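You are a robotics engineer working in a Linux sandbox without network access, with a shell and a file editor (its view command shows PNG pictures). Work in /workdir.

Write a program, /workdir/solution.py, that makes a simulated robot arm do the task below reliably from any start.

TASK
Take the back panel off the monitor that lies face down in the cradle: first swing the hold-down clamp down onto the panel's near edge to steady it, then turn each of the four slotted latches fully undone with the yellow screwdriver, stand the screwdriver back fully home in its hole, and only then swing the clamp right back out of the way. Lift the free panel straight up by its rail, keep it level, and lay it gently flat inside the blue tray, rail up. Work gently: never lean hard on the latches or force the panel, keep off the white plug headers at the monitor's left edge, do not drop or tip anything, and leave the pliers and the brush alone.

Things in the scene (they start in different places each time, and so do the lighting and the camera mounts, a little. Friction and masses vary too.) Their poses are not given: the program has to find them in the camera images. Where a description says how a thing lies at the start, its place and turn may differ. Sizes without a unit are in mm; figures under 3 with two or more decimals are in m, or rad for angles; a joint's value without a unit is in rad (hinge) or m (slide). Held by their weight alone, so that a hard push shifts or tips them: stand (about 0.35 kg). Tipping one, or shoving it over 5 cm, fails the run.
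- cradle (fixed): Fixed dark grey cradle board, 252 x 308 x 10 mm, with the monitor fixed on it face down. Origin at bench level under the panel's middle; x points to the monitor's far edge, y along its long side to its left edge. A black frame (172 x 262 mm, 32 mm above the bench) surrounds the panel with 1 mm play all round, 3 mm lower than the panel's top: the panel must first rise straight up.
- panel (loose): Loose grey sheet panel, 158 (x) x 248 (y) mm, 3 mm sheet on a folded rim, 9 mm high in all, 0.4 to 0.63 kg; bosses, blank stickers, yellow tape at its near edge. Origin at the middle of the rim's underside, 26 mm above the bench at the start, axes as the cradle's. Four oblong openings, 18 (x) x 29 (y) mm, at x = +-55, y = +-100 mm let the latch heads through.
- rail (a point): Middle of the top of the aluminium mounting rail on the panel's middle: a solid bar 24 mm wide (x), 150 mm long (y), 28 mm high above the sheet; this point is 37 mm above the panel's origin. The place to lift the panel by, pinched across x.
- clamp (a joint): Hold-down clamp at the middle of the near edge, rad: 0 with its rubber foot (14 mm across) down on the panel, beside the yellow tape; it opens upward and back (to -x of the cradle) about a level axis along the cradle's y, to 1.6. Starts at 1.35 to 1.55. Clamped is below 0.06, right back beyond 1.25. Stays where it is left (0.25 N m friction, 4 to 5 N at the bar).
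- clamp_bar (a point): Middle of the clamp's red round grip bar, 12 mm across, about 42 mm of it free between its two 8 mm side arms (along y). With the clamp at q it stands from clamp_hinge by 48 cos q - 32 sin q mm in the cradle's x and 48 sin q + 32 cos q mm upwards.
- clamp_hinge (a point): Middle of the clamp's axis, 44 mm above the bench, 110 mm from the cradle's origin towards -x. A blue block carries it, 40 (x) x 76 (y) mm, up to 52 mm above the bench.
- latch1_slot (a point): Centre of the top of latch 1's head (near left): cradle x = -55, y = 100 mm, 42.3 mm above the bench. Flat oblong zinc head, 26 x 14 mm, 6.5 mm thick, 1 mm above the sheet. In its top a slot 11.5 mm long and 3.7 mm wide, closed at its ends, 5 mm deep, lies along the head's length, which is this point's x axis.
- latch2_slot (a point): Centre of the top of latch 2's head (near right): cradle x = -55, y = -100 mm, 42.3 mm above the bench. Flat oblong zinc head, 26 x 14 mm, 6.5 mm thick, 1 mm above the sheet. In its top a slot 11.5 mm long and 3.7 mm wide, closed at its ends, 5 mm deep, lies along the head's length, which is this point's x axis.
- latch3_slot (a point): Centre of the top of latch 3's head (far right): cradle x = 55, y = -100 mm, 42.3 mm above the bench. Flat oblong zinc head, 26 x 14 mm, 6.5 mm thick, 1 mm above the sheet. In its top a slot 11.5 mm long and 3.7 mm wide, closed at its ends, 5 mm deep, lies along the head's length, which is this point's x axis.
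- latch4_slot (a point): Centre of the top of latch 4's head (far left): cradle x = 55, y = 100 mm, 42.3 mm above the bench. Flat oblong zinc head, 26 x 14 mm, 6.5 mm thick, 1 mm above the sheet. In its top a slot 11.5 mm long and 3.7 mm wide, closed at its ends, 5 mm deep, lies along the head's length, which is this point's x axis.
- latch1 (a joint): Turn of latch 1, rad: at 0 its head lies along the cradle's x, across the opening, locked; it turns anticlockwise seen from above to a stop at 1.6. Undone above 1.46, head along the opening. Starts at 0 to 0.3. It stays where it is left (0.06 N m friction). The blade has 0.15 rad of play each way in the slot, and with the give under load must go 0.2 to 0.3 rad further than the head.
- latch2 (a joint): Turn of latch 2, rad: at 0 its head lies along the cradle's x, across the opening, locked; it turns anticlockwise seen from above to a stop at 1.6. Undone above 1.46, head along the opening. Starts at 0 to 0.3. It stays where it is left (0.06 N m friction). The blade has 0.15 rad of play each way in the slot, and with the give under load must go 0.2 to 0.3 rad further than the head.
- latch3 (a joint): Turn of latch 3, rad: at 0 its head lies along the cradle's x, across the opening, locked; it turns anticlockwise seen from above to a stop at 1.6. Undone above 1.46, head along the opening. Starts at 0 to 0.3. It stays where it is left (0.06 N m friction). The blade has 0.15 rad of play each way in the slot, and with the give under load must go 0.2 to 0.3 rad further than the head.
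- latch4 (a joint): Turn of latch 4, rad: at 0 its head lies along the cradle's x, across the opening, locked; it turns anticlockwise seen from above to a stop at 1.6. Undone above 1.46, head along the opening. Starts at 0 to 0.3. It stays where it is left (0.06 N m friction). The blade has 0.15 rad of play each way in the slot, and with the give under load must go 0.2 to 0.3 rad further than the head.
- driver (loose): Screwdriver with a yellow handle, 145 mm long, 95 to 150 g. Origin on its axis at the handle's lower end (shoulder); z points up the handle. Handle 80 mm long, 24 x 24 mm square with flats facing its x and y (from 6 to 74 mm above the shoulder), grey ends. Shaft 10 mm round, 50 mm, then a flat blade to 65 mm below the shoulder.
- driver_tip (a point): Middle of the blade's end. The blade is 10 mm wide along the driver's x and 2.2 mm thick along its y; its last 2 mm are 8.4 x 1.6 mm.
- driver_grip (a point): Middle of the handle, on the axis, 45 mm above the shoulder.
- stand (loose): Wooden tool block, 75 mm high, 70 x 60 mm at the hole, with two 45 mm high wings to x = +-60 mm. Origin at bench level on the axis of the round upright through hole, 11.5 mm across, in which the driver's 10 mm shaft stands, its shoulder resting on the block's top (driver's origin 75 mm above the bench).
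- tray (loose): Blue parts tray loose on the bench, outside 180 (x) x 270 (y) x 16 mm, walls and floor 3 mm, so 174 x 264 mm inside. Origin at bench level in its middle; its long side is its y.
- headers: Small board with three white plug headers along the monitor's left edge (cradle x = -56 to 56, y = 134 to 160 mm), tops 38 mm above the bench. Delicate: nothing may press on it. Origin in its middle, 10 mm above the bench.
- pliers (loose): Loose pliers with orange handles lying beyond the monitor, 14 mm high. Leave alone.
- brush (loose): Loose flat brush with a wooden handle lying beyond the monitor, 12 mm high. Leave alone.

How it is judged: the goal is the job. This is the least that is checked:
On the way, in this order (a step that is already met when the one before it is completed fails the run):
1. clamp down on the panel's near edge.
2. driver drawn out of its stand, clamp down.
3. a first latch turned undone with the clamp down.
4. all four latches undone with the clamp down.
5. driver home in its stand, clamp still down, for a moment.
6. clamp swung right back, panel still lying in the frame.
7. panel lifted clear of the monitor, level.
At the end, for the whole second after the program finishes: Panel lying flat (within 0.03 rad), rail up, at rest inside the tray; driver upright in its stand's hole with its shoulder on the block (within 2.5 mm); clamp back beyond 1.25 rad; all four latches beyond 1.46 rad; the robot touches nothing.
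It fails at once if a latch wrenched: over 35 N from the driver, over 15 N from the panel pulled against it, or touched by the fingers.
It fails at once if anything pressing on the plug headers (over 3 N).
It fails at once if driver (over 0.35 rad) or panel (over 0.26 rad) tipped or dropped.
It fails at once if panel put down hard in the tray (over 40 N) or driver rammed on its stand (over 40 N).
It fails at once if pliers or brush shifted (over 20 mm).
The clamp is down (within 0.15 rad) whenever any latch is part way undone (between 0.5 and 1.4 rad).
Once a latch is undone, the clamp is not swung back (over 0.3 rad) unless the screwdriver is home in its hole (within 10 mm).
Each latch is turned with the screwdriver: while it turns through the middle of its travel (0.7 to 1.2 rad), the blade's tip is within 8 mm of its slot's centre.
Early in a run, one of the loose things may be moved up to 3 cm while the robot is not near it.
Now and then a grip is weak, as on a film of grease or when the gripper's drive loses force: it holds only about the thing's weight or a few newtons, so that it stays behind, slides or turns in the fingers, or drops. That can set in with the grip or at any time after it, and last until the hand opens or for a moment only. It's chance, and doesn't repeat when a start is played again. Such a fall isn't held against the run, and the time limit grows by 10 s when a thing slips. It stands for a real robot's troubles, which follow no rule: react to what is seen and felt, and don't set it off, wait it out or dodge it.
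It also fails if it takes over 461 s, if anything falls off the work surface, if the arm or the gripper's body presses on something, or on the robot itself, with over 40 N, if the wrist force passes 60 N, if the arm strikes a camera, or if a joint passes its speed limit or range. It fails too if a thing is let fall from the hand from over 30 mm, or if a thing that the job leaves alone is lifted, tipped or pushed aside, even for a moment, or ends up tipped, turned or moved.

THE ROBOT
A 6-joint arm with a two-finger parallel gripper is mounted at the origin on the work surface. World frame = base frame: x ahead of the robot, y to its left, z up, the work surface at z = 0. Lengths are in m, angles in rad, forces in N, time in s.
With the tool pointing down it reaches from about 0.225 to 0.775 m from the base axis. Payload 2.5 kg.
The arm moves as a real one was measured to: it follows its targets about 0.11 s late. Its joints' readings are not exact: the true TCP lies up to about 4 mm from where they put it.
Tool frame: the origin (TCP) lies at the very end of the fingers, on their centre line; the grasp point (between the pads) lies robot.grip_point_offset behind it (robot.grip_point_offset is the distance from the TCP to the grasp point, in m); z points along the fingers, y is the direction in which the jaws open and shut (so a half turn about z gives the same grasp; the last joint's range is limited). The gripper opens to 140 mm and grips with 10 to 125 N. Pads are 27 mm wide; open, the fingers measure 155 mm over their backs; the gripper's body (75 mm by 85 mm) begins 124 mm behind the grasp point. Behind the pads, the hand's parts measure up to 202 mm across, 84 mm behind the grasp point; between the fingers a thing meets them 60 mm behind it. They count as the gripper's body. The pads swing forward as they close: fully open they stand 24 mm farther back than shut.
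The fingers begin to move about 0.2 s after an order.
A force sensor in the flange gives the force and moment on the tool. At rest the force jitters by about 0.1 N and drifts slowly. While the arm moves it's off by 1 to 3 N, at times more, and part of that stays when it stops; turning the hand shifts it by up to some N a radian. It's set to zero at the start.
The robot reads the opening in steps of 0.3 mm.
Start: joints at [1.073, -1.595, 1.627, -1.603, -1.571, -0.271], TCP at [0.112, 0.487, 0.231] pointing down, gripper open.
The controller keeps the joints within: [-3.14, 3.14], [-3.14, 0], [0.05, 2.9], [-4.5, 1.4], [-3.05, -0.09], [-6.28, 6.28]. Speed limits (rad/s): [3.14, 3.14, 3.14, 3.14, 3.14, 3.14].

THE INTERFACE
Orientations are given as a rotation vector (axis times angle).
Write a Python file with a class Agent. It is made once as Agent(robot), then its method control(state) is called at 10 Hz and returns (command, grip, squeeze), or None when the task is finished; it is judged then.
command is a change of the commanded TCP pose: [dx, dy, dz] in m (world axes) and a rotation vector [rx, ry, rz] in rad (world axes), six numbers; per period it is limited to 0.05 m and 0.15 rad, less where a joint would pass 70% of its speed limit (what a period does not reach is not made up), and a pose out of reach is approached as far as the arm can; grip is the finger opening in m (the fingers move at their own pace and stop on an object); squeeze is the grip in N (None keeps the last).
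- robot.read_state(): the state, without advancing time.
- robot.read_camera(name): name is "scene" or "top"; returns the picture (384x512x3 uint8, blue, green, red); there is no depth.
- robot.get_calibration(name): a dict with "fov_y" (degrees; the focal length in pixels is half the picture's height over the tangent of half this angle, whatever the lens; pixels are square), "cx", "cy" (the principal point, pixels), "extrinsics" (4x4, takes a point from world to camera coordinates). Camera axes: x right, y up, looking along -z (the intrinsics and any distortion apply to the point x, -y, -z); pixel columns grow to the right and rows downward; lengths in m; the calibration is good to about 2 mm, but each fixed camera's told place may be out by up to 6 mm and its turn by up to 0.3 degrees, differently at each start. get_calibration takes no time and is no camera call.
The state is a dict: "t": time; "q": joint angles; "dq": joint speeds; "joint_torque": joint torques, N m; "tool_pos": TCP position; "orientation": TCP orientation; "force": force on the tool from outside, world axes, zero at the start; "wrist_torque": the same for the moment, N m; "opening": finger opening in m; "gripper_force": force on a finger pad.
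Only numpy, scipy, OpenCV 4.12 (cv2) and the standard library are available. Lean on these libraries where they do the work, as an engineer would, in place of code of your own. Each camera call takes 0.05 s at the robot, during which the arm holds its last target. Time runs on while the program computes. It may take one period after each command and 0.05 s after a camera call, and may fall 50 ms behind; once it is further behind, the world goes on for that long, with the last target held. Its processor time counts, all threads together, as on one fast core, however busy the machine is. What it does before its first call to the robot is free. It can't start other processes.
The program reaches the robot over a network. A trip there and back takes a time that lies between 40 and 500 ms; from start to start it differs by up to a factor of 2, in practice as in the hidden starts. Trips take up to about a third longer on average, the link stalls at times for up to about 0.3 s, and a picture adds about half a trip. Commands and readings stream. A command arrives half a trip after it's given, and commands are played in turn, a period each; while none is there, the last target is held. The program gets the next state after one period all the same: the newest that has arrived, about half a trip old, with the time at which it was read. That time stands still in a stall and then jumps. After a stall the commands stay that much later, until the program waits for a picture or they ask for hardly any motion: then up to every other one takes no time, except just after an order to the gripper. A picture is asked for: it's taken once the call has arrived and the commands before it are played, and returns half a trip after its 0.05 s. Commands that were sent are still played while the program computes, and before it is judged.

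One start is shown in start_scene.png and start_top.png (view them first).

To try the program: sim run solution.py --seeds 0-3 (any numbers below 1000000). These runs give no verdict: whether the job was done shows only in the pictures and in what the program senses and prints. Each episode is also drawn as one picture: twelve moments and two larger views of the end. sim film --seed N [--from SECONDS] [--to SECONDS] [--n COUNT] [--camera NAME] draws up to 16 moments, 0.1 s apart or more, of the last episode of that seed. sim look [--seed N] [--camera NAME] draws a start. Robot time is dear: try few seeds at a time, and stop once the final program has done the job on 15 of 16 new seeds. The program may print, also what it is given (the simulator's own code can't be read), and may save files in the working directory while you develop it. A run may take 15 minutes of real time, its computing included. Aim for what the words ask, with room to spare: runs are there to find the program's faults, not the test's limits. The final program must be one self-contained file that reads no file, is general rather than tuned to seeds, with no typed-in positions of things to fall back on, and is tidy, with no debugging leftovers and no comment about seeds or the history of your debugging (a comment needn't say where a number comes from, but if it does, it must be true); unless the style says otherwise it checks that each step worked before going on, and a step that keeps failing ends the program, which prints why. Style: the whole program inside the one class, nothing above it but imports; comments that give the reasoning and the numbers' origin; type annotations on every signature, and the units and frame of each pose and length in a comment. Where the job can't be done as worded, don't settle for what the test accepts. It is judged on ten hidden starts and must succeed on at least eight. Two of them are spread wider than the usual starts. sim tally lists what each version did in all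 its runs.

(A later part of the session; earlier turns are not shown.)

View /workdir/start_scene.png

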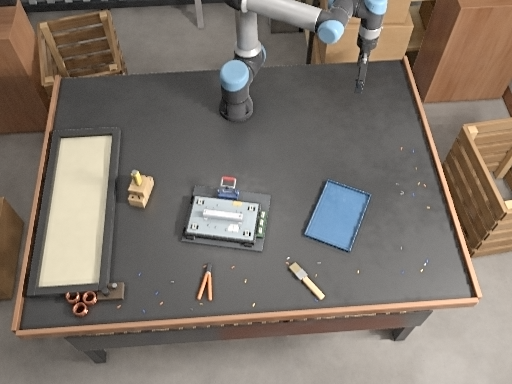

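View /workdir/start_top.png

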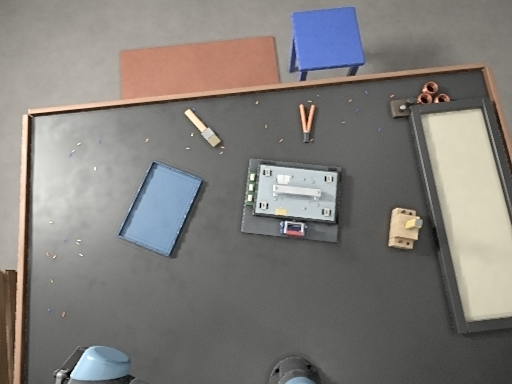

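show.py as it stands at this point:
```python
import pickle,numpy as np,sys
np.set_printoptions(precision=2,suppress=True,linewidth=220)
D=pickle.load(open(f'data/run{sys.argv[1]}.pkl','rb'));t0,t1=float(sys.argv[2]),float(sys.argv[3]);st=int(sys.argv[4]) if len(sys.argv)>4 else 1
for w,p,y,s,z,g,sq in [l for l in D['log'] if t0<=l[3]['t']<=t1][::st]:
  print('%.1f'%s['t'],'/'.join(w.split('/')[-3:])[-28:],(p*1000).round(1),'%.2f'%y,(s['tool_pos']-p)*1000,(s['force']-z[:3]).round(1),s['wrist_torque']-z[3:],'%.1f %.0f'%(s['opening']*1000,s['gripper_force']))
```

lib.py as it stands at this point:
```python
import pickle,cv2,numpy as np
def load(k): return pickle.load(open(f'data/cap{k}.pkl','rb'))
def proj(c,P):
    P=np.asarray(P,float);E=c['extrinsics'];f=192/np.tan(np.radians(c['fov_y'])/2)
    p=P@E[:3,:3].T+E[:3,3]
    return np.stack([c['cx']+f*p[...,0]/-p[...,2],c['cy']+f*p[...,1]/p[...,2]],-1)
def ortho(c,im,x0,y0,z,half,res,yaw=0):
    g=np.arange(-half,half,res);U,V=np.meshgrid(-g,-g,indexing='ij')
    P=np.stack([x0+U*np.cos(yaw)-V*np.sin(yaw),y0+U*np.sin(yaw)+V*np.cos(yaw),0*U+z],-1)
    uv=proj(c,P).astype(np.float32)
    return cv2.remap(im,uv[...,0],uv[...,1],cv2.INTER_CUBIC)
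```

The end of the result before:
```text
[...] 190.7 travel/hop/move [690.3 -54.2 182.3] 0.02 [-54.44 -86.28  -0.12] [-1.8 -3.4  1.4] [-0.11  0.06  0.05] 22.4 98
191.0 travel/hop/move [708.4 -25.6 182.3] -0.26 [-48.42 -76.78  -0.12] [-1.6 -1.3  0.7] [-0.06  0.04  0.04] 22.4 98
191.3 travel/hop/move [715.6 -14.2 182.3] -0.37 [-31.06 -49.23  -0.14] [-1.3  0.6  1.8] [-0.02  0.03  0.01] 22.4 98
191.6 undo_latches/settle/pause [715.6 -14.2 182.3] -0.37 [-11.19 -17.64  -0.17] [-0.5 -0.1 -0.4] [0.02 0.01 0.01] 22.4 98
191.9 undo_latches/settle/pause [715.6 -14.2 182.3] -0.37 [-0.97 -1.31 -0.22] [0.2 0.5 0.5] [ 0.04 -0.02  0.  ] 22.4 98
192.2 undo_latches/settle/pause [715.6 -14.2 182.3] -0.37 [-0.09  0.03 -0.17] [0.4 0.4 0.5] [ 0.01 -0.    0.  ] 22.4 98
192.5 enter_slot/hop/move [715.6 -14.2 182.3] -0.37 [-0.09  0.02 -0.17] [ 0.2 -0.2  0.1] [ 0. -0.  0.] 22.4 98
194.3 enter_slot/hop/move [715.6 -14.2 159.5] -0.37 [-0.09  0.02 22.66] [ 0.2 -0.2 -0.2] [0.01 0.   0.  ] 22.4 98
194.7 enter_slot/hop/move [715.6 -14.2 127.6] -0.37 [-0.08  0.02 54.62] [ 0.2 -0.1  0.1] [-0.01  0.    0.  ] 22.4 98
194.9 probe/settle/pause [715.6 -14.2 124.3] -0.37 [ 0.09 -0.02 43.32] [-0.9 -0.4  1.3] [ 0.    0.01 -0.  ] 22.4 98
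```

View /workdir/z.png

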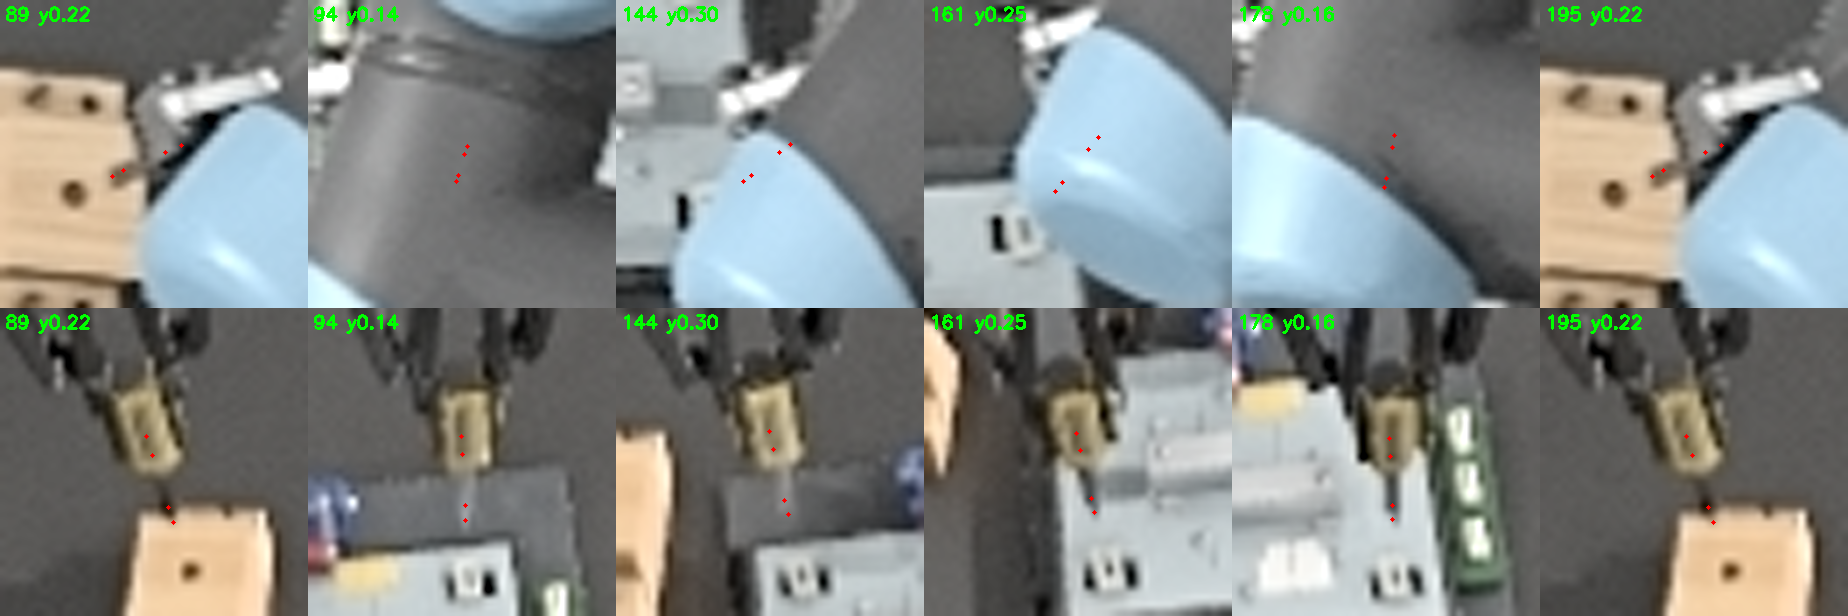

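```bash
cd /workdir; python3 show.py 8072 29.5 31.5 2; python3 show.py 7912 38.5 43 2; cat > dist.py <<'E'
from lib import *
import sys
T=[]
for id in sys.argv[1:]:
  D=pickle.load(open(f'data/run{id}.pkl','rb'));I=[p[1] for p in D['pics'] if 'look' in p[5] and p[0]=='top']
  T.append(np.hstack([cv2.absdiff(I[0],I[1])[60:320],cv2.absdiff(I[1],I[min(2,len(I)-1)])[60:320]]))
cv2.imwrite('z.png',np.vstack(T))
E
python3 dist.py 0569 8072 7912 1944 3661
```

View /workdir/z.png

```text
29.6 feel_cradle/probe [605.4  35.9  52. ] 1.64 [-2.   -0.13 -0.  ] [ 0.1  0.  -0.3] [-0.02  0.01 -0.01] -0.0 0
29.8 feel_cradle/probe [606.1  36.   52. ] 1.64 [-2.   -0.13 -0.  ] [-0.9 -0.6 -0.6] [-0.01  0.08  0.01] -0.0 0
30.0 feel_cradle/probe [606.7  36.   52. ] 1.64 [-2.   -0.14 -0.01] [-1.6 -0.4  0.2] [-0.06  0.42  0.02] -0.0 1
30.2 feel_cradle/move [603.1  35.8  52. ] 1.64 [ 2.    0.12 -0.05] [-7.6 -0.9  4.1] [-0.15  2.21  0.04] -0.0 3
30.4 travel/hop/move [601.1  35.6  55.1] 1.64 [ 4.25  0.27 -3.12] [-12.   -0.7   7.1] [-0.23  3.75  0.03] -0.0 6
30.6 travel/hop/move [601.1  35.6  74.5] 1.64 [  4.33   0.23 -22.52] [-13.1  -0.6   8.7] [-0.25  4.27  0.04] -0.0 6
30.8 travel/hop/move [601.1  35.6 100.5] 1.64 [  0.87   0.05 -48.31] [-0.7  0.1 -1.1] [-0.01  0.05  0.  ] -0.0 0
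31.0 travel/hop/move [601.1  35.6 120. ] 1.64 [ -1.12  -0.01 -59.71] [-20.5  -3.3 -17.3] [-0.91  7.35 -0.02] 13.6 10
31.2 travel/hop/move [598.   35.4 123. ] 1.64 [  3.11   0.2  -39.95] [-1.1 -0.6 -1.4] [-0.03  0.   -0.  ] 28.1 0
31.4 travel/hop/move [577.3  34.1 123. ] 1.64 [ 23.93   1.56 -15.24] [-0.4 -0.6  0.9] [-0.02  0.01 -0.  ] 28.1 0
38.6 swing_clamp/shut [433.8  -1.   78.8] 1.32 [0.   0.   0.67] [-0.2  0.   0.7] [ 0.   -0.01 -0.  ] 28.1 0
38.8 swing_clamp/shut [433.8  -1.   78.8] 1.32 [-0.01  0.    0.03] [-0.6  0.1  0.7] [-0.   -0.02  0.  ] 28.1 0
39.0 swing_clamp/shut/pause [433.8  -1.   78.8] 1.32 [-0. -0.  0.] [-0.5  0.1  0.6] [-0.01 -0.01  0.01] 25.1 0
39.2 swing_clamp/shut/pause [433.8  -1.   78.8] 1.32 [-0. -0. -0.] [-0.3  0.5  0.7] [-0.01 -0.01  0.01] 16.9 0
39.4 swing_clamp/shut/pause [433.8  -1.   78.8] 1.32 [ 0.54 -0.15  0.04] [ 7.1 -1.8 -7.4] [-0.58 -2.61  0.04] 11.2 11
39.6 swing_clamp/shut/pause [433.8  -1.   78.8] 1.32 [ 0.54 -0.15  0.03] [ 7.4 -2.1 -6.9] [-0.57 -2.57  0.05] 11.2 11
39.8 swing_clamp [434.5  -1.1  79. ] 1.32 [-0.13  0.02 -0.15] [ 7.5 -2.1 -7. ] [-0.56 -2.56  0.05] 11.2 11
40.0 swing_clamp [435.9  -1.5  79.4] 1.32 [-1.48  0.37 -0.49] [ 7.4 -2.  -7. ] [-0.56 -2.57  0.05] 11.2 11
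40.2 swing_clamp [437.2  -1.8  79.7] 1.32 [-2.82  0.72 -0.78] [ 7.4 -2.2 -6.9] [-0.56 -2.57  0.05] 11.2 11
40.4 swing_clamp [438.5  -2.2  80.1] 1.32 [-3.82  1.03 -1.18] [ 0.6 -0.3 -3.6] [ 0.01 -0.21  0.05] 11.2 12
40.6 swing_clamp [439.6  -2.4  80.8] 1.32 [-4.49  1.21 -1.83] [-8.9  1.9  2.5] [0.67 2.77 0.04] 11.2 12
40.8 swing_clamp [440.6  -2.7  81.9] 1.32 [-4.4   1.18 -2.44] [-15.    3.8  12.2] [1.14 4.83 0.03] 11.2 13
41.0 swing_clamp [441.5  -2.9  83.2] 1.32 [-4.05  1.1  -3.08] [-17.4   4.4  17.4] [1.34 5.75 0.05] 11.2 14
41.2 swing_clamp [442.5  -3.2  84.5] 1.32 [-3.82  1.04 -3.57] [-16.5   3.3  15.9] [1.23 5.22 0.05] 11.2 13
41.4 swing_clamp [443.6  -3.5  85.4] 1.32 [-3.87  1.06 -3.61] [-10.2   2.2   5. ] [0.74 3.28 0.05] 11.2 12
41.6 swing_clamp [444.9  -3.8  85.7] 1.32 [-4.28  1.16 -3.04] [-3.1  0.4 -9.3] [0.18 0.94 0.05] 11.2 11
41.8 swing_clamp [446.5  -4.2  85.5] 1.32 [-4.96  1.34 -2.04] [  1.7  -0.7 -20.4] [-0.25 -0.82  0.06] 11.2 10
42.0 swing_clamp [448.3  -4.7  85.1] 1.32 [-5.65  1.52 -1.01] [  1.7  -0.3 -21.4] [-0.27 -0.93  0.05] 11.2 10
42.2 swing_clamp [450.2  -5.2  85. ] 1.32 [-6.17  1.64 -0.44] [ -2.5   0.6 -12.4] [0.08 0.51 0.05] 11.2 11
42.4 swing_clamp [452.2  -5.7  85.5] 1.32 [-6.33  1.67 -0.56] [-9.1  1.8  5.9] [0.69 2.92 0.05] 11.2 12
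42.6 swing_clamp [454.3  -6.2  86.6] 1.32 [-6.28  1.65 -1.27] [-11.5   2.5  16.8] [0.91 3.72 0.05] 11.2 13
42.8 swing_clamp [456.8  -6.9  87.7] 1.32 [-6.6   1.73 -2.1 ] [-11.5   2.5  17.9] [0.88 3.51 0.05] 11.2 13
43.0 swing_clamp [459.7  -7.6  88.5] 1.32 [-7.73  2.03 -2.51] [-10.1   1.8  10.9] [0.74 3.02 0.04] 11.2 13
```

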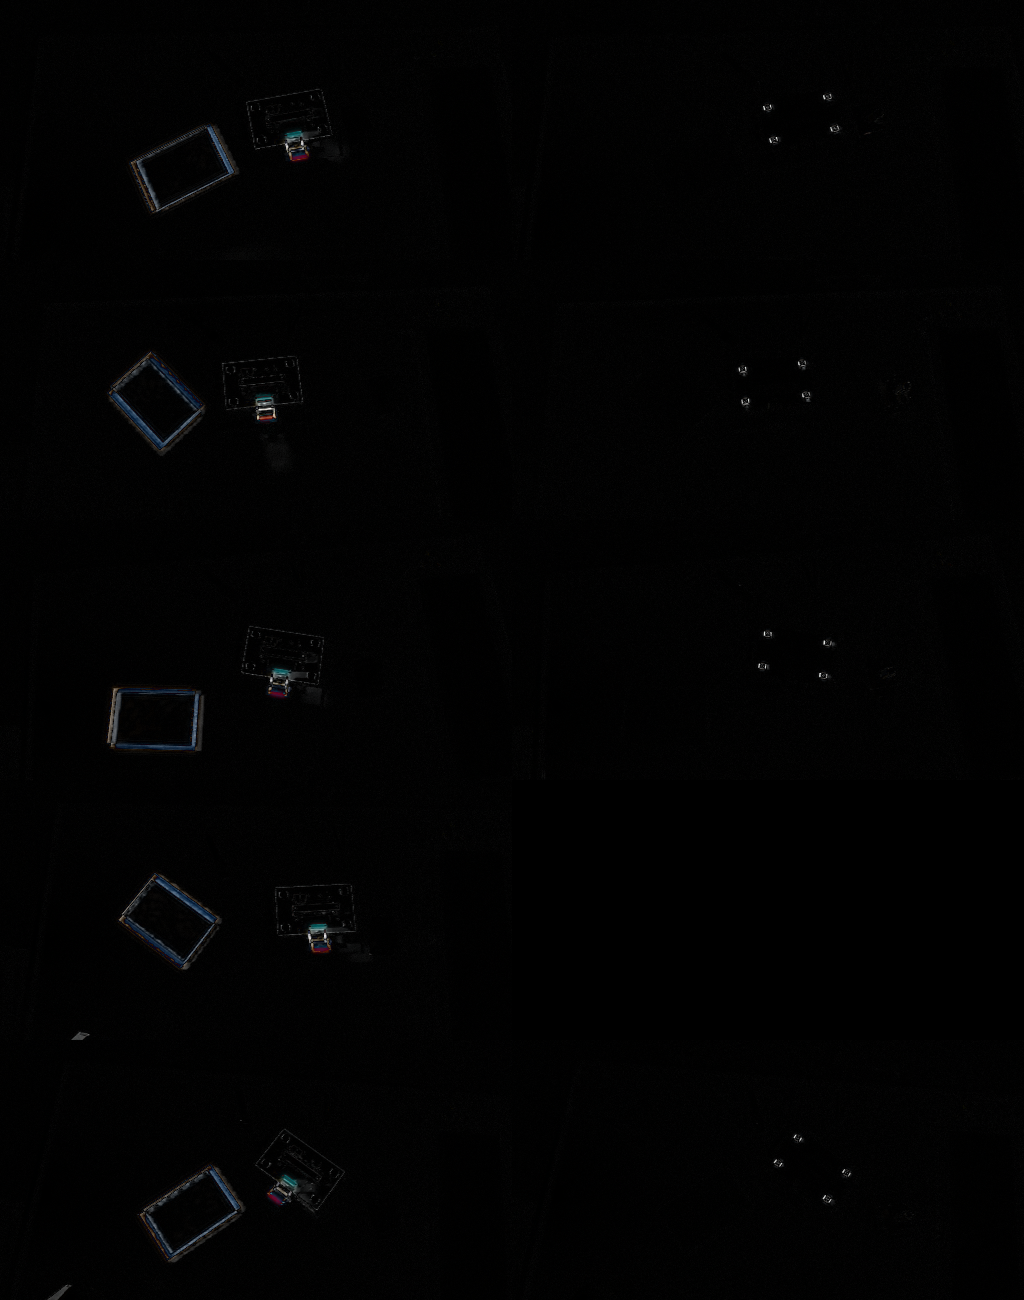

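```bash
cd /workdir; cat > vt4.py <<'E'
from vt import *
import sys
def yellow(im):
    b,g,r=cv2.split(im);return np.clip((g-b-1.2*np.abs(r-g))/(g+20),0,.2)
T=[]
for id in sys.argv[1:]:
  D=pickle.load(open(f'data/run{id}.pkl','rb'));v=V();v.calibration=D['cal'];out=[];row=[]
  for n,im,s,p,y,w in D['pics']:
    if 'look' in w or n!='scene': continue
    Y=yellow(im.astype(np.float32));xy=p[:2]+D['seen'][n][:2]-D['cradle'][:2];z=p[2]-D['rise']-.018
    c=v.project(n,np.r_[xy,z+.02]).round().astype(int);px=c+np.mgrid[-8:9,-14:15].reshape(2,-1).T;seen=Y[px[:,1],px[:,0]]
    sl=np.arange(-.02,.05,.001)
    sc=[np.corrcoef(1-v.render(n,[(0,v.box([*xy,y],(.024,.024),(z-a+.006,z-a+.074)))],px)[:,0],seen)[0,1] for a in sl]
    out.append('%.0f(%.2f)'%(sl[np.argmax(sc)]*1000,max(sc)));row.append(cv2.resize(seen.reshape(17,29).T*1200,None,fx=6,fy=6,interpolation=0))
  print(id,out);T.append(np.hstack(row))
  # standing driver
  I=[(p[0],p[1]) for p in D['pics'] if 'look' in p[5]]
  # final panel
  if len(I)>=10:
    for k in (0,len(I)-2):
      J={n:im.astype(np.float32) for n,im in I[k:k+2]}
      P=v.search(J['top'].min(axis=2),(.158,.248),.02);F={}
      def model(p): return [(0,v.box(p,(.158,.248),(.0195,.02)))]+[(1,v.box(p,(.018,.029),(.0195,.02),a)) for a in v.LATCHES]+[(2,v.box(p,(.024,.15),(.02,.048)))]
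      for n in J:
        for m in(5,2): P,e=v.fit(n,J[n].min(axis=2,keepdims=True),model,P,[.003,.003,.03],m)
        F[n]=P+np.r_[D['cradle'][:2]-D['seen'][n][:2],0],e
      sl={n:(v.eye(n)[:2]-F[n][0][:2])/(v.eye(n)[2]-.02) for n in J};d=sl['top']-sl['scene'];dz=(F['scene'][0]-F['top'][0])[:2]@d/(d@d)
      print('  panel',[(F[n][0]+np.r_[sl[n]*dz,0],round(F[n][1],2)) for n in J],'z',.02+dz, D['cradle'] if k==0 else [l[1] for l in D['log'] if 'lay_panel' in l[0]][-1])
cv2.imwrite('z.png',np.vstack(T))
E
python3 vt4.py 0569 8072 7912 1944 3661
```

View /workdir/z.png

```text
0569 ['8(0.84)', '-5(0.60)', '9(0.81)', '6(0.73)', '4(0.52)', '9(0.84)']
8072 ['13(0.79)', '11(0.78)', '14(0.78)', '11(0.71)', '13(0.68)', '13(0.80)']
  panel [(array([0.6234, 0.036 , 0.0659]), 0.41), (array([0.6235, 0.0377, 0.0688]), 0.33)] z 0.03593311670729264 [0.623  0.0371 0.0663]
  panel [(array([ 0.5971,  0.39  , -0.8259]), 0.21), (array([ 0.5971,  0.3897, -0.8248]), 0.13)] z 0.014876896814146483 [0.5965 0.3907 0.0142]
7912 ['7(0.75)', '11(0.81)', '8(0.77)', '11(0.77)', '13(0.59)', '7(0.76)']
  panel [(array([ 0.569 , -0.0344, -0.2532]), 0.3), (array([ 0.5689, -0.0359, -0.2524]), 0.21)] z 0.035371167365305975 [ 0.5689 -0.0358 -0.2528]
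  panel [(array([ 0.4119,  0.4081, -0.1279]), 0.17), (array([ 0.412 ,  0.4069, -0.1224]), 0.14)] z 0.012547139410871936 [0.4127 0.4054 0.0147]
1944 ['15(0.65)', '14(0.69)', '14(0.72)', '14(0.65)', '13(0.60)', '16(0.66)']
3661 ['8(0.73)', '0(0.31)', '2(0.71)', '4(0.66)', '13(0.62)', '7(0.72)']
  panel [(array([ 0.6153, -0.0704, -0.5616]), 0.24), (array([ 0.6154, -0.0697, -0.5623]), 0.27)] z 0.03479246930126105 [ 0.6157 -0.0695 -0.5629]
  panel [(array([0.4555, 0.2756, 0.6903]), 0.23), (array([0.4553, 0.2783, 0.6989]), 0.19)] z 0.016385335386929316 [0.455  0.2762 0.015 ]
[ WARN:0@8.594] global loadsave.cpp:1063 imwrite_ Unsupported depth image for selected encoder is fallbacked to CV_8U.
```

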